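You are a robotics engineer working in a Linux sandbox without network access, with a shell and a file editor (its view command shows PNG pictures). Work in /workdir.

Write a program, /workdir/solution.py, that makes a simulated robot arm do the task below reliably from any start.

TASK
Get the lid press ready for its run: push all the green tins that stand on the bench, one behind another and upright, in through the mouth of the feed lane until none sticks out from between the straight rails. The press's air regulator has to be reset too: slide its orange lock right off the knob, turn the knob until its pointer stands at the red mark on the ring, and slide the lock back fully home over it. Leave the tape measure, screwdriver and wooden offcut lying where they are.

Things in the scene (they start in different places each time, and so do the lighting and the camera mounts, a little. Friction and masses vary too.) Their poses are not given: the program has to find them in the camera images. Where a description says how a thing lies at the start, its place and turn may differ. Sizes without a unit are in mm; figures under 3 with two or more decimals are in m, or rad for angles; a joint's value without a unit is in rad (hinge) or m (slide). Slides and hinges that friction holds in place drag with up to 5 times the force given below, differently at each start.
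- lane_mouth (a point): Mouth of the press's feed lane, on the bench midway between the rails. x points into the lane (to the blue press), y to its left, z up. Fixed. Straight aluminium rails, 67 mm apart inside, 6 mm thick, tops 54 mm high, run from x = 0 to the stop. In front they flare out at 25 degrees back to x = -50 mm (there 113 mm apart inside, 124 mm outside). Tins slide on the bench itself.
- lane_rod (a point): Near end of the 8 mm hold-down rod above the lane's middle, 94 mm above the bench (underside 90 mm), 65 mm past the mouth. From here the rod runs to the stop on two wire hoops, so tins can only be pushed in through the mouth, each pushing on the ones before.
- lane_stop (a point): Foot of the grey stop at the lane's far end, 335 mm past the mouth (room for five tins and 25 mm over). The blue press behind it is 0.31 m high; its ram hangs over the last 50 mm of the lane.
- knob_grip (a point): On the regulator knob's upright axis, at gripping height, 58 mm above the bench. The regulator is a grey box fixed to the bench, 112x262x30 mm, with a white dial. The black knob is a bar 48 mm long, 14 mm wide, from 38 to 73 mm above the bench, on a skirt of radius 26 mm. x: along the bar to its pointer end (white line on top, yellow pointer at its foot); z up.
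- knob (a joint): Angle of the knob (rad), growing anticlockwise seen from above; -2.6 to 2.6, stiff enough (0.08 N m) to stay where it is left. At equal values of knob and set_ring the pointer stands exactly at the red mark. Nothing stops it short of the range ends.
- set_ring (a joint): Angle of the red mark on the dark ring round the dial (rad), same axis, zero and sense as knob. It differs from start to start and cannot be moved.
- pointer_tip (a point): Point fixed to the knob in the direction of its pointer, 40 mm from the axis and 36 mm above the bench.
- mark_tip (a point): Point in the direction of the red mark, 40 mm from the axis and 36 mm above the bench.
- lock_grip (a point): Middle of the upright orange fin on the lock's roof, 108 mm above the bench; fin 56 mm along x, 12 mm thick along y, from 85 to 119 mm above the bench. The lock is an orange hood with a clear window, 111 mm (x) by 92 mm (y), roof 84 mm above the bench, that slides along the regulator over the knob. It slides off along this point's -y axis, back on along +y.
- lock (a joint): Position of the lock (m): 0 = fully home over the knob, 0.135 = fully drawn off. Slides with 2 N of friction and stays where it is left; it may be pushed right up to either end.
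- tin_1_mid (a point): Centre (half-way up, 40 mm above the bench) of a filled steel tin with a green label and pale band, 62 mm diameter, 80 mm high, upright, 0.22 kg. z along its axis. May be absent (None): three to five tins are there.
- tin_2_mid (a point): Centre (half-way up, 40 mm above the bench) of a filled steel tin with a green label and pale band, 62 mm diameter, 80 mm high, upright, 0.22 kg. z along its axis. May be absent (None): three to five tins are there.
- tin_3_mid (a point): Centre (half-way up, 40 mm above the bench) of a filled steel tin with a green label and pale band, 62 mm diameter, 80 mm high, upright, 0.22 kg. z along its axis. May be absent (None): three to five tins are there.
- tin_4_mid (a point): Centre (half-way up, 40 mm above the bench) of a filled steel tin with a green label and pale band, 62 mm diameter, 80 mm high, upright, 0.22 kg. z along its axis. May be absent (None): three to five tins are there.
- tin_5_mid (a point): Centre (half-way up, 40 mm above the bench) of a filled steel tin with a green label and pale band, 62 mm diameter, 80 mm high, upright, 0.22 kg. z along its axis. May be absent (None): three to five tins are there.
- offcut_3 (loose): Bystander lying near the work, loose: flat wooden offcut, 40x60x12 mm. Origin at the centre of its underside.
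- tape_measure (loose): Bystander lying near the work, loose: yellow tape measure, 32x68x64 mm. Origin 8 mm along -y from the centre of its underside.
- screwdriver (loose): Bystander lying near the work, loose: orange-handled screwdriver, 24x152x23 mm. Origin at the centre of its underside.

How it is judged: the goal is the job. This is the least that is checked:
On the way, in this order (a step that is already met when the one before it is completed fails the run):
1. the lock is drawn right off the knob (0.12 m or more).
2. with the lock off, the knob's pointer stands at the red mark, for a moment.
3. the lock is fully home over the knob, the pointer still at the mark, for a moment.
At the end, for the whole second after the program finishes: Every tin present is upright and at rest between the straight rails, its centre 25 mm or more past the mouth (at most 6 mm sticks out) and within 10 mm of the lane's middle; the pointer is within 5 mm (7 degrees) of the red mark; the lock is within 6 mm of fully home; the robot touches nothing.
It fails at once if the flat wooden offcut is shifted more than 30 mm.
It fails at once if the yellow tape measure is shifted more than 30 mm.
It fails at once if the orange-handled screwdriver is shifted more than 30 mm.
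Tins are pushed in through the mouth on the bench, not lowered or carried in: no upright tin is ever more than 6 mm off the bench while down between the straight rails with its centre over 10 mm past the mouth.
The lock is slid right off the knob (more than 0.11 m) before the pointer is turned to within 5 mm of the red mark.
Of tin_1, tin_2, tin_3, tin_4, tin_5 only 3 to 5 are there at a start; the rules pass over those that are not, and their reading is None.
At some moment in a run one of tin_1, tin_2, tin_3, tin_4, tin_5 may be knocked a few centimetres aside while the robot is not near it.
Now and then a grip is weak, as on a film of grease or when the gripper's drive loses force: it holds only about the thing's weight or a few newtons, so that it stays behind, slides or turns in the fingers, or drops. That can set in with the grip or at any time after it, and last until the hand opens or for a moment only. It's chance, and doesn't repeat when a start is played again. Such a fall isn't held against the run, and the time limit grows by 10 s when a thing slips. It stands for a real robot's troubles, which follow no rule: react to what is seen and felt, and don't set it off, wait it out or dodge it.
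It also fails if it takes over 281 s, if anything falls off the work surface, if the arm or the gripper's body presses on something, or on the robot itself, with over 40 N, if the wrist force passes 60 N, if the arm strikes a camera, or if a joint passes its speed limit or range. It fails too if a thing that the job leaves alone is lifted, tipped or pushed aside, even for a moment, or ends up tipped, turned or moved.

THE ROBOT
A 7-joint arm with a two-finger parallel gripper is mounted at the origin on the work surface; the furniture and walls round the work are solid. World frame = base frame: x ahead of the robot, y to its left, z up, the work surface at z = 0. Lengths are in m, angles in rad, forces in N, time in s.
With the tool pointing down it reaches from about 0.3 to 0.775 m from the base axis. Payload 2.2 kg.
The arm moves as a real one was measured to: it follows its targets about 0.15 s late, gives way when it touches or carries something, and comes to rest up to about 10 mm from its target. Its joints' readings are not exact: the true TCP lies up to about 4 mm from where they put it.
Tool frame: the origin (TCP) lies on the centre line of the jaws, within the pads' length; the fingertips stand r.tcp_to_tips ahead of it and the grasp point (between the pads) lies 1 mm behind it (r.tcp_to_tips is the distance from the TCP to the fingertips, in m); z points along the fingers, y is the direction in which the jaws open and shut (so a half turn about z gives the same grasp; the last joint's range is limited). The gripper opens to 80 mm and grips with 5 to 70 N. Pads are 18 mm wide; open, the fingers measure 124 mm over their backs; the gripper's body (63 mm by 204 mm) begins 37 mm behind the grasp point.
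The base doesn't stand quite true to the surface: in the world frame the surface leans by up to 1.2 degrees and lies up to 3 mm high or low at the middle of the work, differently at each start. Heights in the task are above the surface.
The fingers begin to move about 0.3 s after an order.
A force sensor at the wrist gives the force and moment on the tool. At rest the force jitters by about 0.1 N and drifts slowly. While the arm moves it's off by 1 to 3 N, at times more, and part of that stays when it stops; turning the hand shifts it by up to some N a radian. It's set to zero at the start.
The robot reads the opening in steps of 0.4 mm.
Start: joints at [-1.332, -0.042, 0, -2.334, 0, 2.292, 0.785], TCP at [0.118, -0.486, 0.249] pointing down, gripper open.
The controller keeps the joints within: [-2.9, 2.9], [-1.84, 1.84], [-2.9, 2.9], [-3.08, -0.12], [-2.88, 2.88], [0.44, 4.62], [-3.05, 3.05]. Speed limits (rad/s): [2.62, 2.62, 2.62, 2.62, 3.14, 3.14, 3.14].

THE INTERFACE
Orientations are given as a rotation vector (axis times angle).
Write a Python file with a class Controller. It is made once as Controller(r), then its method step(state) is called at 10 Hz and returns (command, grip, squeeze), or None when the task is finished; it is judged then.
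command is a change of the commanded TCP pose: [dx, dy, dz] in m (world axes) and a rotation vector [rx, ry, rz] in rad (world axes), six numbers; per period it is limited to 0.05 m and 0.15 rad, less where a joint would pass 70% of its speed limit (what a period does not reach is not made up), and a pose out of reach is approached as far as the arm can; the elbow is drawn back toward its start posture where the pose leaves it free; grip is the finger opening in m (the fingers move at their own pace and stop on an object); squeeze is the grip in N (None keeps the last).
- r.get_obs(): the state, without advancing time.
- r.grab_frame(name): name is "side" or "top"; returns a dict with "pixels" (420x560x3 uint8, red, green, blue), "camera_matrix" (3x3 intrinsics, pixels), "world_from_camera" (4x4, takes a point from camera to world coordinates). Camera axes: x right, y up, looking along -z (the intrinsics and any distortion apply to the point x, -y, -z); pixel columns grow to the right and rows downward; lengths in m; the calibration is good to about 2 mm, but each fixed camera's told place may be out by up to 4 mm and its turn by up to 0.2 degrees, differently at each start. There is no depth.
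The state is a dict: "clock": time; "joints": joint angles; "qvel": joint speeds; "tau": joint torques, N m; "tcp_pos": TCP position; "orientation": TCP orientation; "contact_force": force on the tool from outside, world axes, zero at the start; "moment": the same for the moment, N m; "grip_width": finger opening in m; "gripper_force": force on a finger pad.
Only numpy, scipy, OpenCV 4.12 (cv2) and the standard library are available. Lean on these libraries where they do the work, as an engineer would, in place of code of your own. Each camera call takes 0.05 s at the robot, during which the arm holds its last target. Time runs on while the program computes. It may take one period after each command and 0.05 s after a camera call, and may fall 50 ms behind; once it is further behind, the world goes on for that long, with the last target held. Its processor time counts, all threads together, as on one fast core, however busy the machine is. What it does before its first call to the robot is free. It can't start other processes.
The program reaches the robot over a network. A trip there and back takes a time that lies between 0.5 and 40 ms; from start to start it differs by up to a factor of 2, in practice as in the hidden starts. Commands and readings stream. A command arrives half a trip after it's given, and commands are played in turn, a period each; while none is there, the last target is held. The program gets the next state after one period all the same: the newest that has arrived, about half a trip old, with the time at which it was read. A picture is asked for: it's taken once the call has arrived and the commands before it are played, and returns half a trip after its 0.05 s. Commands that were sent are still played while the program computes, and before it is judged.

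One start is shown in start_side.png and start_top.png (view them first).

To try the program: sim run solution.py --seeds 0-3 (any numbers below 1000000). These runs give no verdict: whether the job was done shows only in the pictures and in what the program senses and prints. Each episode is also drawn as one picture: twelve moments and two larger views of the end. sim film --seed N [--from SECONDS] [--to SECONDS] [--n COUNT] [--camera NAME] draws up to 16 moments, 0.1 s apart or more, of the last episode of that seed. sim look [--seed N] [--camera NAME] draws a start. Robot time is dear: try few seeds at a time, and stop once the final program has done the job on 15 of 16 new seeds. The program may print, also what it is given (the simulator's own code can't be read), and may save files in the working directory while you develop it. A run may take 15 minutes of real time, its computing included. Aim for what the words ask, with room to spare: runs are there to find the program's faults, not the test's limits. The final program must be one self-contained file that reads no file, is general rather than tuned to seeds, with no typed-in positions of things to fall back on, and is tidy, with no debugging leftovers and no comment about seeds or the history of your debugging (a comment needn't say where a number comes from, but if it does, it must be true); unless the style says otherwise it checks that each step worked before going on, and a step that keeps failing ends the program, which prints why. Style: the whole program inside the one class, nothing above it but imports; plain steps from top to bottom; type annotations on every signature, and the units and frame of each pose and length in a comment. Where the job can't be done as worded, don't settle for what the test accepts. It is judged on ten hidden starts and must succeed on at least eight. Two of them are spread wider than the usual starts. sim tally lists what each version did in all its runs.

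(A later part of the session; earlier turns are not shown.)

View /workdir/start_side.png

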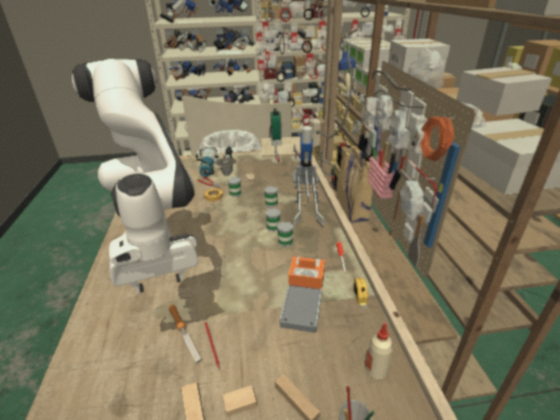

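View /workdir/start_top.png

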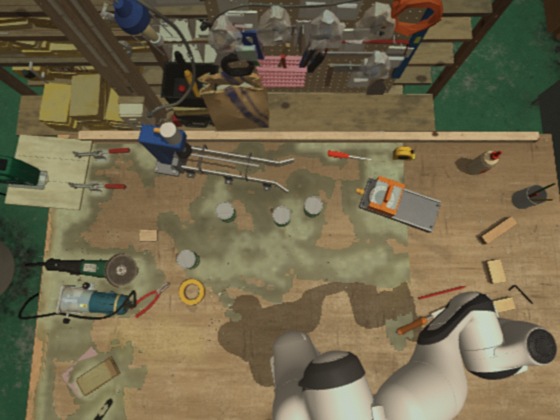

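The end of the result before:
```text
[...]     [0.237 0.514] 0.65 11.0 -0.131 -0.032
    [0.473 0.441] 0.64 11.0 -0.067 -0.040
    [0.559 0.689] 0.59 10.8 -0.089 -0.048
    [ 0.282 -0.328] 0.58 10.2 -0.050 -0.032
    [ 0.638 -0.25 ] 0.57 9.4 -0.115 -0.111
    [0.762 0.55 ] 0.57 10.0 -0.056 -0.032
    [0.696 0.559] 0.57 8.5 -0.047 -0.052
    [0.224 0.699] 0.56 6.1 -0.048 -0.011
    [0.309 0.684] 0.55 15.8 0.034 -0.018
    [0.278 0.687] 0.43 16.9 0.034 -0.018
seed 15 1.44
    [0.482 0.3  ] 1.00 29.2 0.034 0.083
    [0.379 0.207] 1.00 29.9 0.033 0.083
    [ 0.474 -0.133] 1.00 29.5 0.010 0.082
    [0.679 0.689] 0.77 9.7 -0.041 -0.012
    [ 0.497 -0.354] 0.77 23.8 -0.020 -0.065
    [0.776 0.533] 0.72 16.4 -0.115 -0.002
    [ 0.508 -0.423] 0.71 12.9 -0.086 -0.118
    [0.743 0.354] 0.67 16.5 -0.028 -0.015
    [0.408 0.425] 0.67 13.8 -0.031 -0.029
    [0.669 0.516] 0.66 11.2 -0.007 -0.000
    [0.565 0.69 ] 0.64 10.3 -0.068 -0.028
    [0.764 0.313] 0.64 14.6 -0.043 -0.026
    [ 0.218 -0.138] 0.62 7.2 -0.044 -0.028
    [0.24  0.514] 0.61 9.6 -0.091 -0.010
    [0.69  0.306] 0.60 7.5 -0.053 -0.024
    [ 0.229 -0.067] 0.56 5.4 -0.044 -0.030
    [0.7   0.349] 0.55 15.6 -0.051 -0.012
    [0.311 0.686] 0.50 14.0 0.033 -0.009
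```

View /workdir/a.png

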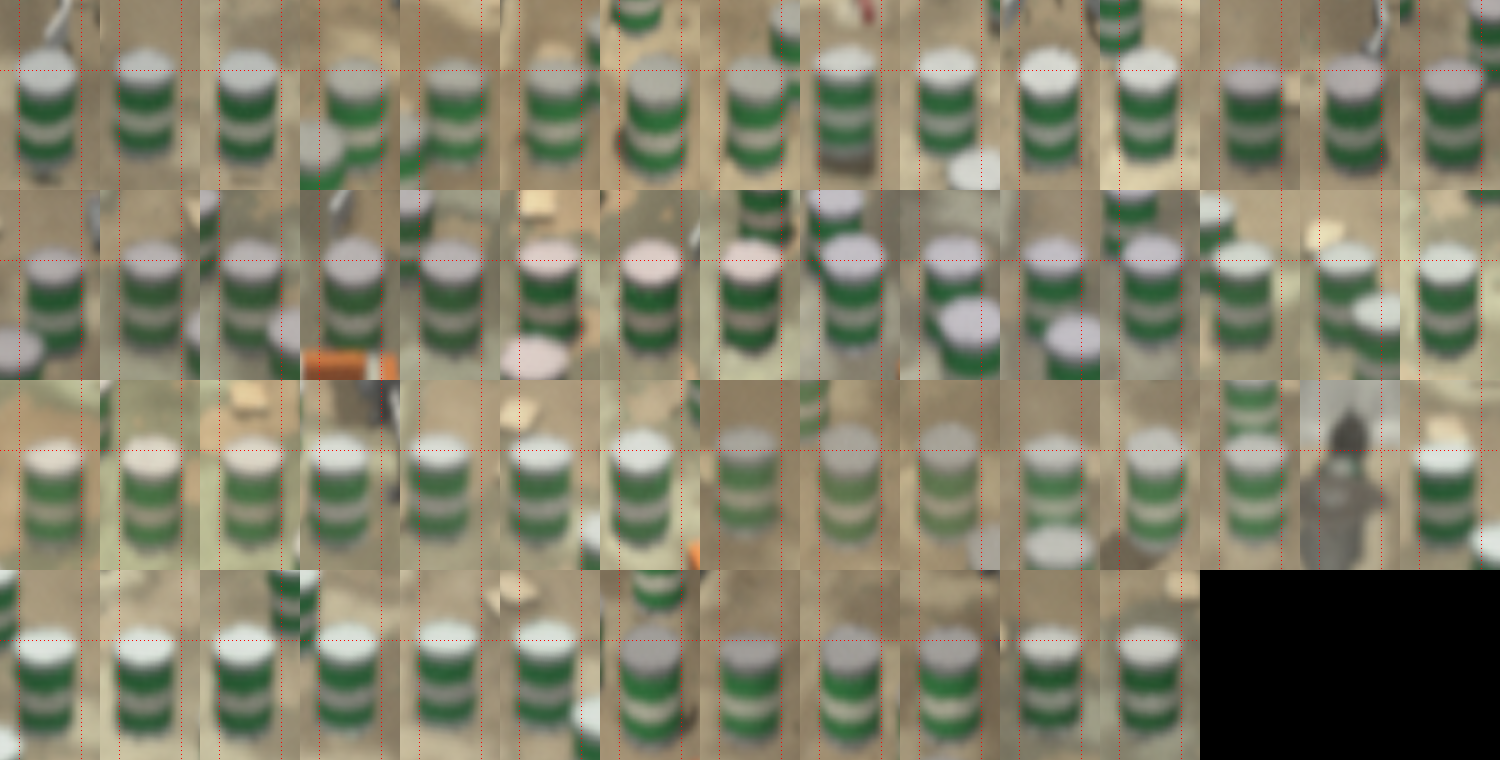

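```bash
cd /workdir; mkdir -p exp; cat > e1.py <<'E'
import numpy as np, pickle, os, cv2
from scipy.spatial.transform import Rotation as R
from scipy import ndimage as ni, optimize as op
E
sed -n '/^def proj/,/^def avg/p' view.py | head -n -1 >> e1.py; sed -n '/^def place/,/^if __name/p' pv.py | head -n -1 >> e1.py
cat >> e1.py <<'E'
class Controller:
    def __init__(s,r):
        s.r=r; s.s=r.get_obs(); s.p=s.s['tcp_pos'].copy(); s.R=R.from_rotvec(s.s['orientation']); m=s.R.as_matrix(); s.yaw=np.arctan2(m[1,0],m[0,0])
        s.g=.08; s.f=40; s.log=[]; s.tag=''; s.pics=[]; s.gen=s.run()
    def step(s,st):
        s.s=st; o=next(s.gen,None)
        if o is None: pickle.dump((s.log,s.pics),open('exp/e%02d.pkl'%len(os.listdir('exp')),'wb'))
        return o
    def tick(s,p,yaw):
        Rn=R.from_euler('z',yaw)*R.from_euler('x',np.pi)
        c=np.r_[p-s.p,(Rn*s.R.inv()).as_rotvec()]; s.p=np.array(p); s.R=Rn; s.yaw=yaw
        s.log.append((s.tag,s.p,yaw,s.s)); yield c,s.g,s.f
    def wait(s,t):
        for _ in range(int(t*10)): yield from s.tick(s.p,s.yaw)
    def go(s,p,yaw,v,stop=None,lin=False):
        p0,y0=s.p,s.yaw; n=int(max(np.linalg.norm(p-p0)/v,abs(yaw-y0)/.7,.3)*10)+1
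        for i in range(1,n+1):
            u=i/n; u=u if lin else u*u*(3-2*u)
            yield from s.tick(p0+(p-p0)*u,y0+(yaw-y0)*u)
            if stop and stop(): return
    def snap(s): s.pics.append({n:[s.r.grab_frame(n) for _ in range(2)] for n in('top','side')})
    def run(s):
        s.snap(); home=s.p; hy=s.yaw; q,_=lock(s.pics[0]['top'][0]); s.pics[0]['q']=q; s.g=.045
        s.tag='transit'; yield from s.go(place(q,[0,0,.2]),q[2],.25); yield from s.wait(1)
        s.tag='down'; yield from s.go(place(q,[0,0,.125]),q[2],.1); yield from s.wait(1)
        s.tag='fix'
        for _ in range(15): yield from s.tick(s.p+.25*(place(q,[0,0,.125])-s.s['tcp_pos']),s.yaw)
        f0=s.s['contact_force'].copy()
        s.tag='probe'; yield from s.go(s.p-[0,0,.07],q[2],.02,lambda:s.s['contact_force'][2]-f0[2]>8,True); yield from s.wait(.6)
        s.tag='up'; yield from s.go(s.p+[0,0,s.s['tcp_pos'][2]+.016-s.p[2]],q[2],.05); yield from s.wait(.6)
        s.tag='close'; s.g=0; yield from s.wait(1.5); f0=s.s['contact_force'].copy()
        d=np.array([np.sin(q[2]),-np.cos(q[2]),0])
        s.tag='slide'; yield from s.go(s.p+d*.17,q[2],.04,lambda:-(s.s['contact_force']-f0)@d>18,True); yield from s.wait(.5)
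        s.tag='back'; yield from s.go(s.p-d*.012,q[2],.04)
        s.tag='open'; s.g=.045; yield from s.wait(1)
        s.tag='up2'; yield from s.go(s.p+[0,0,.1],q[2],.15)
        s.tag='home'; yield from s.go(home,hy,.25); yield from s.wait(.5); s.snap()
E
sim run e1.py --seeds 0-1
cat > lg.py <<'E'
import pickle,sys,numpy as np
from scipy.spatial.transform import Rotation as R
np.set_printoptions(precision=1,suppress=True,linewidth=200,floatmode='fixed')
log,_=pickle.load(open(sys.argv[1],'rb'))
for tag,p,yaw,s in log:
    e=(R.from_rotvec(s['orientation'])*(R.from_euler('z',yaw)*R.from_euler('x',np.pi)).inv()).as_rotvec()
    print('%5.1f %7s'%(s['clock'],tag),s['tcp_pos']*1e3,(s['tcp_pos']-p)*1e3,np.degrees(e),s['contact_force'],'%.1f %.0f'%(s['grip_width']*1e3,s['gripper_force']))
E
python3 lg.py exp/e00.pkl
```

```text
seed 0: ran (22.27 s)
  peaks (forces smoothed over 0.04 s; joint_speed as a share of its limit): {'wrist_N': 24.81, 'joint_speed': 0.41}
seed 1: ran (22.32 s)
  peaks (forces smoothed over 0.04 s; joint_speed as a share of its limit): {'wrist_N': 22.73, 'joint_speed': 0.32}
seed 0 drawn, picture: /workdir/pics/film_18_0.png
seed 1 drawn, picture: /workdir/pics/film_18_1.png
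2 run
  0.0 transit [ 118.0 -484.6  248.3] [-3.7 -1.2  0.5] [ 0.1  0.0 -0.7] [0.0 0.0 0.0] 80.5 0
  0.3 transit [ 118.0 -484.6  248.3] [-14.3  -4.5   1.9] [ 0.1  0.0 -2.6] [-0.1  0.2  0.3] 80.5 0
  0.5 transit [ 118.5 -484.4  248.3] [-30.2  -9.5   4.0] [ 0.1  0.0 -5.5] [-0.9 -0.2  0.4] 80.5 0
  0.6 transit [ 123.7 -482.7  247.8] [-46.5 -14.4   6.3] [ 0.2  0.1 -8.8] [-0.8  0.9  1.1] 80.5 0
  0.7 transit [ 137.0 -477.9  246.6] [-58.9 -17.7   8.4] [  0.3   0.2 -11.7] [-0.9 -0.2 -1.4] 75.6 0
  0.8 transit [ 156.9 -470.4  245.1] [-67.8 -19.1  10.6] [  0.5   0.3 -14.0] [ 0.2  0.7 -2.6] 66.5 0
  0.8 transit [ 180.9 -461.1  243.1] [-74.8 -19.6  12.6] [  0.6   0.5 -15.7] [-1.2 -0.6 -0.7] 56.3 0
  0.9 transit [ 207.6 -450.7  239.8] [-80.5 -19.3  13.6] [  0.6   0.6 -17.0] [ 0.5 -0.0  0.1] 47.2 0
  1.1 transit [ 236.5 -439.3  235.6] [-84.6 -18.2  13.6] [  0.5   0.5 -17.9] [-1.7  0.1  1.8] 45.4 0
  1.1 transit [ 267.4 -427.9  231.9] [-86.0 -16.9  14.1] [  0.4   0.3 -18.3] [-1.8 -0.6 -2.3] 45.0 0
  1.2 transit [ 299.7 -416.6  228.5] [-84.8 -15.3  14.7] [  0.4  -0.0 -18.3] [0.5 0.9 0.2] 45.0 0
  1.4 transit [ 331.9 -405.6  225.0] [-81.4 -13.3  14.9] [  0.5  -0.2 -17.7] [0.6 0.9 1.0] 45.0 0
  1.4 transit [ 362.8 -395.4  221.1] [-76.1 -11.1  14.4] [  0.5  -0.3 -16.6] [ 3.1  2.6 -0.9] 45.0 0
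  1.6 transit [ 392.3 -386.2  217.2] [-68.1  -8.7  13.2] [  0.5  -0.4 -15.0] [0.7 2.2 0.4] 45.0 0
  1.6 transit [ 419.6 -378.4  213.2] [-57.3  -6.0  11.3] [  0.3  -0.6 -12.9] [-0.1  3.9 -0.6] 45.0 0
  1.8 transit [ 443.7 -372.0  209.3] [-43.7  -3.0   8.8] [  0.2  -0.9 -10.3] [ 0.5  2.3 -0.8] 45.0 0
  1.9 transit [ 463.8 -367.4  205.7] [-27.4   0.5   5.7] [ 0.0 -1.2 -7.2] [2.1 2.5 3.1] 45.0 0
  1.9 transit [ 479.0 -364.5  202.8] [-12.2   3.4   2.8] [-0.1 -1.5 -4.3] [ 2.8  2.7 -0.8] 45.0 0
  2.0 transit [ 488.1 -363.0  200.7] [-3.1  4.9  0.7] [-0.0 -1.5 -2.5] [1.3 2.3 0.2] 45.0 0
  2.1 transit [ 491.1 -363.6  199.9] [-0.1  4.3 -0.1] [ 0.0 -1.5 -1.6] [ 1.1  2.5 -0.3] 45.0 0
  2.2 transit [ 490.4 -365.7  200.0] [-0.8  2.3  0.0] [-0.0 -1.4 -1.3] [ 1.1  1.7 -0.1] 45.0 0
  2.4 transit [ 489.7 -367.0  200.2] [-1.5  0.9  0.2] [-0.1 -1.3 -1.1] [0.5 1.6 0.2] 45.0 0
  2.5 transit [ 489.7 -367.1  200.0] [-1.4  0.8 -0.0] [-0.3 -1.2 -1.0] [0.5 1.6 0.2] 45.0 0
  2.5 transit [ 489.9 -366.9  199.7] [-1.2  1.0 -0.3] [-0.4 -1.1 -0.9] [ 0.5  1.9 -0.1] 45.0 0
  2.6 transit [ 489.9 -367.1  199.6] [-1.2  0.8 -0.4] [-0.5 -1.0 -0.8] [0.6 2.1 0.3] 45.0 0
  2.8 transit [ 489.8 -367.5  199.5] [-1.4  0.4 -0.5] [-0.6 -0.9 -0.8] [0.7 1.6 0.3] 45.0 0
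  2.9 transit [ 489.6 -368.0  199.4] [-1.6 -0.0 -0.6] [-0.7 -0.8 -0.7] [0.8 1.8 0.2] 45.0 0
  3.0    down [ 489.5 -368.2  199.3] [-1.6 -0.3  2.5] [-0.8 -0.7 -0.7] [ 0.4  1.8 -0.1] 45.0 0
  3.0    down [ 489.5 -368.5  199.2] [-1.7 -0.6 10.9] [-0.9 -0.6 -0.6] [ 0.6  1.5 -0.0] 45.0 0
  3.1    down [ 489.2 -368.7  198.8] [-1.9 -0.7 22.5] [-1.0 -0.5 -0.6] [0.7 1.9 0.5] 45.0 0
  3.2    down [ 488.7 -368.4  196.2] [-2.5 -0.5 33.7] [-1.0 -0.2 -0.6] [1.1 2.4 0.2] 45.0 0
  3.4    down [ 487.1 -367.1  187.9] [-4.1  0.8 39.2] [-0.5  0.4 -0.5] [-0.5  0.6  0.4] 45.0 0
  3.5    down [ 485.6 -365.8  175.0] [-5.5  2.1 38.2] [ 0.0  1.0 -0.5] [0.3 2.1 1.2] 45.0 0
  3.5    down [ 485.4 -365.4  159.8] [-5.7  2.5 31.5] [ 0.3  1.2 -0.5] [ 0.1  2.1 -1.0] 45.0 0
  3.6    down [ 485.7 -365.4  145.1] [-5.4  2.5 20.1] [ 0.5  1.2 -0.5] [ 0.8  1.8 -2.0] 45.0 0
  3.8    down [ 486.1 -365.7  133.3] [-5.1  2.3  8.3] [ 0.5  1.2 -0.6] [ 2.2  1.8 -0.7] 45.0 0
  3.9    down [ 486.4 -365.9  126.3] [-4.8  2.0  1.3] [ 0.5  1.1 -0.6] [ 1.0  2.1 -1.3] 45.0 0
  4.0    down [ 486.6 -366.2  124.5] [-4.6  1.7 -0.5] [ 0.4  1.1 -0.5] [ 0.2  1.6 -0.7] 45.0 0
  4.0    down [ 487.0 -366.5  124.7] [-4.1  1.4 -0.3] [ 0.2  1.0 -0.5] [ 0.4  1.9 -0.0] 45.0 0
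  4.2    down [ 487.1 -366.6  124.6] [-4.1  1.4 -0.4] [ 0.2  1.0 -0.5] [0.8 1.7 0.0] 45.0 0
  4.2    down [ 487.1 -366.6  124.5] [-4.1  1.3 -0.5] [ 0.2  1.0 -0.5] [ 0.6  1.5 -0.2] 45.0 0
  4.3    down [ 487.1 -366.7  124.4] [-4.1  1.3 -0.6] [ 0.2  1.0 -0.5] [0.4 1.9 0.3] 45.0 0
  4.5    down [ 487.1 -366.7  124.4] [-4.1  1.3 -0.6] [ 0.2  1.0 -0.5] [0.4 1.6 0.1] 45.0 0
  4.5    down [ 487.1 -366.7  124.3] [-4.0  1.2 -0.7] [ 0.2  1.0 -0.5] [0.6 1.8 0.0] 45.0 0
  4.7    down [ 487.1 -366.7  124.2] [-4.0  1.3 -0.8] [ 0.2  1.0 -0.5] [0.6 1.4 0.2] 45.0 0
  4.8     fix [ 487.1 -366.7  124.2] [-5.0  1.6 -1.1] [ 0.2  1.0 -0.5] [0.7 2.0 0.0] 45.0 0
  4.8     fix [ 487.2 -366.7  124.1] [-6.0  1.9 -1.3] [ 0.2  1.0 -0.5] [ 0.7  1.9 -0.1] 45.0 0
  5.0     fix [ 487.5 -366.8  124.3] [-6.6  2.0 -1.3] [ 0.2  1.0 -0.5] [ 0.3  1.4 -0.1] 45.0 0
  5.0     fix [ 488.3 -367.0  125.0] [-6.5  2.1 -0.7] [ 0.1  0.9 -0.5] [ 0.2  1.6 -0.0] 45.0 0
  5.2     fix [ 489.2 -367.2  125.7] [-6.1  2.1  0.2] [ 0.1  0.9 -0.5] [0.7 1.6 0.4] 45.0 0
  5.2     fix [ 489.9 -367.3  126.2] [-5.7  2.1  1.1] [ 0.0  0.8 -0.5] [ 0.5  1.9 -0.5] 45.0 0
  5.3     fix [ 490.4 -367.4  126.5] [-5.4  2.1  1.8] [-0.0  0.8 -0.5] [ 0.6  1.6 -0.1] 45.0 0
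  5.5     fix [ 490.5 -367.5  126.6] [-5.4  2.2  2.3] [-0.0  0.8 -0.5] [ 0.5  1.6 -0.1] 45.0 0
  5.5     fix [ 490.5 -367.5  126.6] [-5.6  2.3  2.7] [-0.0  0.8 -0.5] [0.5 1.8 0.2] 45.0 0
  5.7     fix [ 490.5 -367.5  126.6] [-5.8  2.4  3.0] [-0.0  0.8 -0.5] [ 0.5  1.7 -0.1] 45.0 0
  5.8     fix [ 490.5 -367.5  126.5] [-6.0  2.5  3.4] [-0.0  0.8 -0.5] [ 0.7  2.0 -0.0] 45.0 0
  5.8     fix [ 490.5 -367.5  126.5] [-6.2  2.6  3.7] [-0.0  0.8 -0.5] [0.6 1.8 0.1] 45.0 0
  6.0     fix [ 490.4 -367.4  126.3] [-6.4  2.8  3.9] [-0.0  0.8 -0.5] [ 0.3  1.8 -0.2] 45.0 0
  6.0     fix [ 490.4 -367.4  126.0] [-6.6  3.0  3.8] [-0.0  0.8 -0.5] [0.6 1.8 0.2] 45.0 0
  6.2     fix [ 490.4 -367.4  125.6] [-6.8  3.1  3.6] [ 0.0  0.8 -0.5] [0.5 1.8 0.1] 45.0 0
  6.2   probe [ 490.6 -367.5  125.3] [-6.6  3.0  5.2] [ 0.0  0.8 -0.5] [0.5 2.0 0.3] 45.0 0
  6.3   probe [ 490.8 -367.7  125.1] [-6.4  2.8  6.9] [ 0.0  0.8 -0.5] [ 0.4  1.5 -0.3] 45.0 0
  6.5   probe [ 490.8 -367.6  124.4] [-6.4  2.9  8.2] [ 0.0  0.9 -0.5] [ 0.7  1.6 -0.0] 45.0 0
  6.5   probe [ 490.5 -367.4  122.8] [-6.7  3.1  8.6] [ 0.1  1.0 -0.5] [0.6 2.2 0.4] 45.0 0
  6.7   probe [ 490.4 -367.2  120.6] [-6.8  3.2  8.3] [ 0.2  1.0 -0.5] [0.6 1.4 0.1] 45.0 0
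  6.8   probe [ 490.4 -367.2  118.4] [-6.8  3.3  8.0] [ 0.2  1.0 -0.5] [0.9 1.8 0.2] 45.0 0
  6.8   probe [ 490.4 -367.3  116.3] [-6.7  3.2  7.9] [ 0.2  1.0 -0.5] [ 0.6  2.0 -0.3] 45.0 0
  7.0   probe [ 490.5 -367.3  114.5] [-6.7  3.2  8.0] [ 0.2  1.0 -0.5] [0.2 2.0 0.1] 45.0 0
  7.0   probe [ 490.5 -367.3  112.6] [-6.7  3.2  8.1] [ 0.2  1.0 -0.5] [ 1.0  1.5 -0.3] 45.0 0
  7.2   probe [ 490.5 -367.3  110.7] [-6.7  3.2  8.1] [ 0.2  1.0 -0.5] [0.4 2.3 0.3] 45.0 0
  7.2   probe [ 490.5 -367.2  108.8] [-6.7  3.2  8.2] [ 0.2  1.0 -0.5] [ 0.5  1.5 -0.1] 45.0 0
  7.3   probe [ 490.5 -367.2  106.9] [-6.7  3.3  8.2] [ 0.2  1.0 -0.5] [-0.0  1.3  0.2] 45.0 0
  7.5   probe [ 490.5 -367.2  105.0] [-6.7  3.3  8.2] [ 0.2  1.0 -0.5] [0.9 1.6 0.5] 45.0 0
  7.5   probe [ 490.5 -367.2  103.0] [-6.6  3.3  8.2] [ 0.2  1.0 -0.5] [ 0.4  1.3 -0.0] 45.0 0
  7.7   probe [ 490.5 -367.2  101.1] [-6.6  3.3  8.2] [ 0.2  1.0 -0.5] [0.6 1.3 0.1] 45.0 0
  7.8   probe [ 490.5 -367.2   99.2] [-6.6  3.3  8.2] [ 0.3  1.0 -0.5] [0.4 0.9 0.7] 45.0 0
  7.8   probe [ 490.6 -367.2   97.3] [-6.6  3.3  8.3] [ 0.3  1.0 -0.5] [0.1 2.1 0.1] 45.0 0
  8.0   probe [ 490.6 -367.2   95.4] [-6.6  3.3  8.3] [ 0.3  1.0 -0.5] [1.1 1.7 0.3] 45.0 0
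  8.1   probe [ 490.7 -367.2   94.0] [-6.5  3.2  8.9] [ 0.3  1.0 -0.5] [-2.5  4.2  3.6] 45.0 1
  8.2   probe [ 490.7 -367.3   94.1] [-6.4  3.2 10.9] [ 0.2  1.0 -0.5] [-1.4  3.3  4.5] 45.0 2
  8.2   probe [ 490.7 -367.3   94.0] [-6.5  3.2 12.8] [ 0.2  1.0 -0.5] [-1.6  3.4  5.9] 45.0 3
  8.3   probe [ 490.7 -367.3   93.9] [-6.5  3.2 14.6] [ 0.2  1.0 -0.5] [-1.8  3.7  7.7] 45.0 4
  8.4   probe [ 490.7 -367.2   93.9] [-6.5  3.3 14.6] [ 0.2  1.0 -0.5] [-1.8  4.1  9.2] 45.0 5
  8.6   probe [ 490.7 -367.2   93.8] [-6.5  3.3 14.5] [ 0.2  1.0 -0.5] [-2.4  4.6 11.3] 45.0 5
  8.7   probe [ 490.7 -367.2   93.8] [-6.5  3.3 14.5] [ 0.2  1.1 -0.5] [-2.4  4.4 10.8] 45.0 5
  8.8   probe [ 490.7 -367.2   93.8] [-6.5  3.2 14.5] [ 0.2  1.1 -0.5] [-2.3  4.3 11.1] 45.0 5
  8.8   probe [ 490.7 -367.2   93.8] [-6.5  3.3 14.5] [ 0.2  1.1 -0.5] [-2.3  4.5 10.9] 45.0 5
  8.9   probe [ 490.7 -367.2   93.8] [-6.5  3.3 14.5] [ 0.2  1.1 -0.5] [-2.4  4.4 11.0] 45.0 5
  9.1      up [ 490.7 -367.2   93.8] [-6.5  3.3 12.8] [ 0.2  1.1 -0.6] [-2.5  4.4 11.0] 45.0 5
  9.2      up [ 490.7 -367.2   93.8] [-6.5  3.3  8.4] [ 0.2  1.1 -0.6] [-2.2  4.5 11.1] 45.0 5
  9.2      up [ 490.7 -367.2   93.8] [-6.5  3.3  2.5] [ 0.2  1.1 -0.6] [-2.3  4.6 11.0] 45.0 5
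  9.3      up [ 490.8 -367.3   93.9] [-6.4  3.2 -3.9] [ 0.2  1.0 -0.6] [-3.7  5.0  9.8] 45.0 5
  9.4      up [ 491.0 -367.4   94.0] [-6.2  3.1 -9.7] [ 0.2  1.0 -0.7] [-4.4  5.7  7.0] 45.0 3
  9.6      up [ 491.8 -368.1   95.0] [ -5.3   2.4 -13.1] [ 0.1  0.9 -0.6] [0.7 2.4 0.0] 45.0 0
  9.7      up [ 494.6 -370.2   97.9] [ -2.6   0.3 -11.9] [-0.1  0.5 -0.5] [ 0.9  1.1 -0.2] 45.0 0
  9.8      up [ 496.9 -372.0  101.4] [-0.2 -1.5 -8.4] [-0.4  0.1 -0.5] [0.8 1.6 0.7] 45.0 0
  9.8      up [ 498.1 -372.9  104.7] [ 0.9 -2.4 -5.1] [-0.5 -0.1 -0.5] [0.4 1.6 0.6] 45.0 0
  9.9      up [ 498.6 -373.2  106.5] [ 1.4 -2.7 -3.3] [-0.6 -0.2 -0.5] [0.4 1.7 0.1] 45.0 0
 10.1      up [ 498.6 -373.2  106.6] [ 1.5 -2.8 -3.2] [-0.6 -0.2 -0.5] [0.6 1.9 0.2] 45.0 0
 10.2      up [ 498.6 -373.3  106.6] [ 1.5 -2.8 -3.2] [-0.6 -0.2 -0.5] [0.6 1.7 0.2] 45.0 0
 10.2      up [ 498.6 -373.3  106.6] [ 1.4 -2.8 -3.2] [-0.6 -0.2 -0.5] [0.7 1.5 0.0] 45.0 0
 10.3   close [ 498.6 -373.3  106.6] [ 1.5 -2.8 -3.2] [-0.6 -0.2 -0.5] [ 0.4  1.5 -0.1] 45.0 0
 10.4   close [ 498.6 -373.3  106.6] [ 1.4 -2.8 -3.2] [-0.6 -0.2 -0.5] [0.7 1.9 0.0] 45.0 0
 10.6   close [ 498.6 -373.3  106.6] [ 1.4 -2.8 -3.2] [-0.6 -0.2 -0.5] [0.9 1.7 0.0] 45.0 0
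 10.7   close [ 498.6 -373.3  106.6] [ 1.4 -2.8 -3.2] [-0.6 -0.2 -0.5] [0.6 1.7 0.2] 45.0 0
 10.8   close [ 498.6 -373.3  106.6] [ 1.4 -2.8 -3.2] [-0.6 -0.2 -0.5] [ 0.8  1.9 -0.0] 40.4 0
 10.8   close [ 498.6 -373.3  106.6] [ 1.4 -2.8 -3.2] [-0.6 -0.2 -0.5] [ 0.5  1.8 -0.1] 31.0 0
 10.9   close [ 498.6 -373.3  106.6] [ 1.4 -2.8 -3.2] [-0.6 -0.2 -0.5] [0.7 1.8 0.1] 21.2 0
 11.1   close [ 498.7 -373.0  106.6] [ 1.5 -2.5 -3.2] [-0.6 -0.2 -0.5] [-1.9  0.8  2.2] 11.7 40
 11.2   close [ 498.7 -373.0  106.6] [ 1.5 -2.6 -3.2] [-0.6 -0.2 -0.2] [-0.5  2.5  1.3] 11.7 40
 11.2   close [ 498.7 -373.1  106.6] [ 1.5 -2.6 -3.2] [-0.6 -0.2 -0.2] [-0.5  2.4  1.6] 11.7 40
 11.3   close [ 498.7 -373.1  106.6] [ 1.5 -2.6 -3.2] [-0.6 -0.2 -0.2] [-0.3  2.4  1.3] 11.7 40
 11.4   close [ 498.7 -373.1  106.5] [ 1.5 -2.6 -3.2] [-0.6 -0.2 -0.2] [-0.4  2.4  1.5] 11.7 40
 11.6   close [ 498.7 -373.1  106.5] [ 1.5 -2.6 -3.2] [-0.6 -0.2 -0.2] [-0.3  2.5  1.6] 11.7 40
 11.7   close [ 498.7 -373.1  106.6] [ 1.5 -2.6 -3.2] [-0.6 -0.3 -0.2] [-0.4  2.5  1.4] 11.7 40
 11.8   close [ 498.7 -373.1  106.5] [ 1.5 -2.6 -3.2] [-0.6 -0.3 -0.2] [-0.3  2.6  1.6] 11.7 40
 11.8   slide [ 498.7 -373.1  106.5] [ 2.1  1.3 -3.2] [-0.6 -0.3 -0.2] [-0.4  2.3  1.6] 11.7 40
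 11.9   slide [ 498.7 -373.1  106.5] [ 2.6  5.2 -3.2] [-0.6 -0.3 -0.2] [-0.5  2.5  1.6] 11.7 40
 12.1   slide [ 498.6 -373.2  106.5] [ 3.1  9.0 -3.2] [-0.6 -0.3 -0.2] [1.0 4.5 1.6] 11.7 40
 12.2   slide [ 498.5 -373.3  106.6] [ 3.7 12.8 -3.2] [-0.5 -0.3 -0.2] [1.7 7.0 0.9] 11.7 40
 12.2   slide [ 498.5 -373.4  106.7] [ 4.2 16.6 -3.1] [-0.4 -0.4 -0.2] [ 3.6  8.9 -0.9] 11.7 40
 12.3   slide [ 498.4 -373.7  106.7] [ 4.6 20.2 -3.0] [-0.3 -0.4 -0.2] [ 6.7  8.7 -5.1] 11.7 40
 12.4   slide [ 498.1 -375.3  106.8] [ 5.0 22.6 -3.0] [-0.3 -0.5 -0.2] [ 6.4  9.2 -4.3] 11.7 40
 12.6   slide [ 497.7 -378.6  106.8] [ 5.1 23.2 -3.0] [-0.4 -0.5 -0.2] [ 6.7  9.2 -3.9] 11.7 40
 12.7   slide [ 497.1 -382.5  106.8] [ 5.1 23.2 -2.9] [-0.5 -0.5 -0.2] [ 6.3  9.2 -3.8] 11.7 40
 12.8   slide [ 496.5 -386.4  106.9] [ 5.1 23.2 -2.9] [-0.5 -0.5 -0.2] [ 5.6  8.4 -3.9] 11.7 40
 12.8   slide [ 495.9 -390.4  106.9] [ 5.0 23.1 -2.9] [-0.5 -0.4 -0.2] [ 6.5  9.3 -4.3] 11.7 40
 12.9   slide [ 495.3 -394.3  106.9] [ 5.0 23.1 -2.9] [-0.5 -0.4 -0.2] [ 6.4  9.4 -3.5] 11.7 40
 13.1   slide [ 494.7 -398.2  106.9] [ 5.0 23.1 -2.8] [-0.5 -0.4 -0.2] [ 5.6  9.2 -3.9] 11.7 40
 13.2   slide [ 494.2 -402.1  107.0] [ 5.0 23.2 -2.8] [-0.5 -0.4 -0.2] [ 5.8  9.6 -3.9] 11.7 40
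 13.2   slide [ 493.6 -406.0  107.0] [ 5.0 23.2 -2.8] [-0.5 -0.4 -0.2] [ 6.6  9.7 -4.1] 11.7 40
 13.3   slide [ 493.0 -409.8  107.0] [ 5.0 23.2 -2.7] [-0.5 -0.4 -0.2] [ 6.5  9.0 -4.5] 11.7 40
 13.4   slide [ 492.4 -413.7  107.0] [ 5.0 23.3 -2.7] [-0.5 -0.4 -0.2] [ 5.7  8.2 -4.2] 11.7 40
 13.6   slide [ 491.8 -417.6  107.1] [ 5.0 23.3 -2.7] [-0.5 -0.4 -0.2] [ 5.8  9.2 -3.8] 11.7 40
 13.7   slide [ 491.3 -421.5  107.1] [ 5.0 23.3 -2.7] [-0.5 -0.4 -0.2] [ 6.4  9.1 -4.5] 11.7 40
 13.8   slide [ 490.7 -425.4  107.2] [ 5.0 23.3 -2.6] [-0.5 -0.4 -0.2] [ 6.4  8.8 -3.9] 11.7 40
 13.8   slide [ 490.1 -429.3  107.2] [ 5.0 23.4 -2.6] [-0.5 -0.4 -0.2] [ 6.1  9.4 -5.0] 11.7 40
 13.9   slide [ 489.5 -433.2  107.2] [ 5.0 23.4 -2.6] [-0.5 -0.4 -0.2] [ 5.3  9.3 -4.2] 11.7 40
 14.1   slide [ 488.9 -437.1  107.2] [ 5.0 23.4 -2.5] [-0.5 -0.4 -0.2] [ 5.9  8.6 -3.6] 11.7 40
 14.2   slide [ 488.3 -440.9  107.2] [ 5.0 23.4 -2.5] [-0.5 -0.4 -0.2] [ 6.4  9.1 -3.7] 11.7 40
 14.2   slide [ 487.8 -444.8  107.3] [ 5.0 23.4 -2.5] [-0.5 -0.4 -0.2] [ 5.6  8.7 -2.9] 11.7 40
 14.3   slide [ 487.2 -448.7  107.3] [ 5.0 23.5 -2.4] [-0.5 -0.4 -0.2] [ 5.5  8.9 -3.6] 11.7 40
 14.4   slide [ 486.6 -452.6  107.3] [ 4.9 23.5 -2.4] [-0.5 -0.3 -0.2] [ 4.7  9.8 -4.1] 11.7 40
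 14.6   slide [ 486.0 -456.5  107.4] [ 4.9 23.5 -2.4] [-0.5 -0.3 -0.2] [ 5.3  9.5 -4.0] 11.7 40
 14.7   slide [ 485.4 -460.4  107.4] [ 4.9 23.5 -2.4] [-0.4 -0.3 -0.2] [ 5.6  8.7 -3.6] 11.7 40
 14.8   slide [ 484.9 -464.3  107.4] [ 4.9 23.5 -2.3] [-0.4 -0.3 -0.2] [ 5.9  8.9 -4.1] 11.7 40
 14.8   slide [ 484.3 -468.2  107.5] [ 4.9 23.5 -2.3] [-0.4 -0.3 -0.2] [ 5.3  9.3 -2.9] 11.7 40
 14.9   slide [ 483.7 -472.1  107.5] [ 4.9 23.6 -2.3] [-0.4 -0.3 -0.2] [ 5.0  8.7 -4.0] 11.7 40
 15.1   slide [ 483.1 -476.0  107.5] [ 4.9 23.6 -2.2] [-0.4 -0.3 -0.2] [ 5.3  9.4 -3.6] 11.7 40
 15.2   slide [ 482.5 -479.9  107.5] [ 4.9 23.6 -2.2] [-0.4 -0.3 -0.2] [ 5.2  8.5 -3.9] 11.7 40
 15.2   slide [ 481.9 -483.8  107.6] [ 4.9 23.6 -2.2] [-0.4 -0.3 -0.2] [ 5.2  9.3 -4.0] 11.7 40
 15.3   slide [ 481.4 -487.7  107.6] [ 4.9 23.6 -2.1] [-0.4 -0.3 -0.2] [ 5.7  8.8 -3.4] 11.7 40
 15.4   slide [ 480.8 -491.6  107.6] [ 4.9 23.6 -2.1] [-0.4 -0.3 -0.2] [ 4.9  8.9 -3.4] 11.7 40
 15.6   slide [ 480.2 -495.5  107.7] [ 4.9 23.6 -2.1] [-0.4 -0.3 -0.2] [ 4.9  9.2 -3.5] 11.7 40
 15.7   slide [ 479.6 -499.4  107.7] [ 4.9 23.6 -2.1] [-0.4 -0.3 -0.2] [ 4.8  9.2 -3.8] 11.7 40
 15.8   slide [ 479.4 -500.6  107.8] [ 5.2 26.3 -2.0] [-0.1 -0.1 -0.2] [ 3.8 14.7 -3.1] 11.7 40
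 15.8   slide [ 479.4 -500.8  107.8] [ 5.8 30.1 -2.0] [ 0.2  0.1 -0.2] [ 4.0 17.8 -1.7] 11.7 40
 15.9   slide [ 479.3 -500.9  107.8] [ 5.7 30.0 -2.0] [ 0.5  0.2 -0.1] [ 4.2 20.7 -1.6] 11.7 40
 16.1   slide [ 479.3 -501.0  107.8] [ 5.7 29.8 -2.0] [ 0.8  0.4 -0.1] [ 4.1 23.7 -1.3] 11.7 41
 16.1   slide [ 479.3 -501.1  107.8] [ 5.6 29.8 -2.0] [ 1.1  0.5 -0.0] [ 3.8 24.4 -0.7] 12.1 41
 16.2   slide [ 479.3 -501.1  107.8] [ 5.7 29.8 -2.0] [1.2 0.6 0.0] [ 3.6 24.1 -1.0] 12.1 41
 16.4   slide [ 479.3 -501.0  107.8] [ 5.7 29.8 -2.0] [1.2 0.6 0.0] [ 3.6 24.0 -1.0] 12.1 41
 16.4    back [ 479.3 -501.1  107.8] [ 5.4 28.0 -2.0] [1.2 0.6 0.0] [ 3.7 24.1 -0.9] 12.1 41
 16.6    back [ 479.3 -501.1  107.8] [ 4.8 23.9 -2.0] [1.2 0.6 0.0] [ 3.3 24.4 -1.0] 12.1 41
 16.6    back [ 479.3 -501.0  107.8] [ 4.2 19.8 -2.0] [1.2 0.6 0.0] [ 3.4 23.7 -0.9] 12.1 41
 16.8    back [ 479.4 -500.9  107.8] [ 4.0 18.1 -2.0] [1.2 0.6 0.0] [ 1.8 22.0 -0.8] 12.1 41
 16.9    open [ 479.4 -500.8  107.7] [ 4.1 18.2 -2.1] [1.2 0.6 0.1] [ 1.2 19.7  0.0] 12.1 41
 16.9    open [ 479.5 -500.7  107.7] [ 4.1 18.3 -2.1] [1.2 0.6 0.1] [ 0.8 18.5  0.4] 12.1 41
 17.1    open [ 479.5 -500.7  107.7] [ 4.1 18.3 -2.1] [1.2 0.6 0.1] [ 1.1 18.7  0.5] 12.1 41
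 17.1    open [ 479.5 -500.7  107.7] [ 4.1 18.3 -2.1] [1.2 0.6 0.1] [ 1.3 18.8  0.4] 12.1 41
 17.2    open [ 478.5 -502.3  108.0] [ 3.2 16.7 -1.7] [ 1.2  0.6 -0.1] [ 5.3  6.7 -4.5] 16.6 3
 17.4    open [ 476.4 -506.4  109.3] [ 1.0 12.6 -0.5] [ 1.0  0.4 -0.4] [ 3.0  3.7 -3.1] 26.1 1
 17.4    open [ 473.9 -510.7  110.8] [-1.4  8.3  1.0] [ 0.8  0.3 -0.7] [0.7 1.9 0.7] 35.9 0
 17.6    open [ 472.1 -514.0  112.0] [-3.2  5.0  2.2] [ 0.6  0.3 -0.9] [ 0.6  1.5 -0.4] 43.5 0
 17.6    open [ 471.9 -514.4  112.2] [-3.4  4.6  2.4] [ 0.6  0.3 -0.9] [ 0.9  1.9 -0.2] 45.0 0
 17.8    open [ 471.9 -514.4  112.2] [-3.5  4.6  2.4] [ 0.6  0.3 -0.9] [1.2 1.7 0.2] 45.0 0
 17.9     up2 [ 471.9 -514.4  112.2] [-3.4  4.6 -3.1] [ 0.6  0.3 -0.9] [1.1 2.0 0.1] 45.0 0
 17.9     up2 [ 471.9 -514.4  112.2] [ -3.4   4.6 -17.4] [ 0.6  0.3 -0.9] [0.7 1.9 0.0] 45.0 0
 18.1     up2 [ 472.5 -515.0  113.1] [ -2.9   4.0 -36.0] [ 0.5  0.2 -0.9] [ 0.6  2.4 -0.3] 45.0 0
 18.1     up2 [ 473.8 -515.8  115.2] [ -1.6   3.2 -55.2] [ 0.4  0.0 -0.9] [-0.6  6.8 -5.5] 45.0 2
 18.2     up2 [ 476.2 -516.3  123.2] [  0.9   2.7 -66.8] [ 0.2 -0.2 -0.8] [ 0.8  6.9 -5.8] 45.0 3
 18.4     up2 [ 480.0 -519.0  143.8] [  4.6   0.0 -60.4] [-0.2 -0.7 -0.7] [ 1.8  2.1 -1.1] 45.0 0
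 18.4     up2 [ 482.1 -522.8  174.2] [  6.7  -3.8 -35.6] [-0.8 -1.2 -0.7] [0.4 2.0 1.6] 45.0 0
 18.6    home [ 481.1 -522.1  198.8] [  9.3  -3.4 -11.4] [-0.9 -1.3 -0.1] [-0.3  1.6  3.3] 45.0 0
 18.6    home [ 479.5 -520.3  211.3] [17.8 -2.6  0.1] [-0.7 -1.1  1.9] [0.3 2.0 1.4] 45.0 0
 18.8    home [ 478.1 -519.8  212.7] [32.2 -3.6 -0.3] [-0.6 -0.9  4.8] [1.1 1.6 1.3] 45.0 0
 18.9    home [ 472.9 -520.6  209.0] [47.6 -6.4 -6.2] [-0.3 -0.5  8.4] [2.1 3.0 0.6] 45.0 0
 18.9    home [ 461.6 -522.8  205.7] [ 60.8 -11.0 -12.1] [ 0.0  0.2 11.5] [ 2.1  1.8 -1.1] 45.0 0
 19.1    home [ 443.9 -524.6  206.5] [ 70.7 -15.5 -14.3] [ 0.4  0.9 14.1] [ 1.0  1.7 -1.1] 45.0 0
 19.1    home [ 420.9 -524.9  210.5] [ 77.5 -18.6 -13.5] [ 0.8  1.5 16.1] [ 1.2 -1.0 -2.7] 45.0 0
 19.2    home [ 394.3 -523.7  215.2] [ 81.9 -20.4 -12.1] [ 1.1  1.9 17.5] [3.2 0.3 1.1] 45.0 0
 19.4    home [ 364.7 -521.4  219.1] [ 83.8 -21.1 -11.6] [ 1.3  2.0 18.4] [ 0.4  0.9 -0.8] 45.0 0
 19.4    home [ 332.8 -518.4  222.4] [ 82.9 -21.1 -11.7] [ 1.5  2.1 18.7] [ 1.2 -0.0  0.7] 45.0 0
 19.6    home [ 299.9 -514.9  225.6] [ 79.8 -20.5 -11.7] [ 1.7  2.1 18.5] [ 0.5  0.1 -1.2] 45.0 0
 19.6    home [ 267.3 -510.9  229.0] [ 74.8 -19.1 -11.2] [ 1.8  1.9 17.8] [-1.3 -0.2  0.5] 45.0 0
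 19.8    home [ 236.0 -506.5  232.5] [ 68.0 -17.1 -10.4] [ 1.9  1.6 16.6] [-0.2 -1.6  0.7] 45.0 0
 19.9    home [ 206.9 -502.0  235.8] [ 59.5 -14.6  -9.3] [ 2.0  1.1 14.8] [-0.3  0.2 -0.5] 45.0 0
 19.9    home [ 180.8 -497.7  238.8] [ 49.2 -11.8  -8.0] [ 2.0  0.6 12.5] [-0.1  0.3 -0.3] 45.0 0
 20.1    home [ 158.5 -493.9  241.4] [36.9 -8.9 -6.5] [2.0 0.2 9.7] [-1.5  0.7  0.1] 45.0 0
 20.1    home [ 140.3 -490.6  243.5] [22.3 -6.0 -4.8] [ 1.9 -0.1  6.5] [-1.7  0.6  1.1] 45.0 0
 20.2    home [ 127.5 -488.0  245.2] [ 9.5 -3.4 -3.1] [ 1.8 -0.2  3.6] [-0.1  1.0  0.3] 45.0 0
 20.4    home [ 120.4 -486.2  246.2] [ 2.5 -1.6 -2.1] [ 1.7 -0.3  1.8] [-0.2 -0.0  0.0] 45.0 0
 20.4    home [ 118.5 -485.2  246.5] [ 0.6 -0.6 -1.7] [ 1.7 -0.4  0.9] [ 0.2  0.4 -0.5] 45.0 0
 20.6    home [ 119.6 -484.8  246.3] [ 1.6 -0.2 -2.0] [ 1.6 -0.4  0.7] [ 0.1 -0.1  0.1] 45.0 0
 20.6    home [ 120.7 -484.5  246.2] [ 2.7  0.1 -2.1] [ 1.6 -0.4  0.6] [ 0.2  0.0 -0.2] 45.0 0
```

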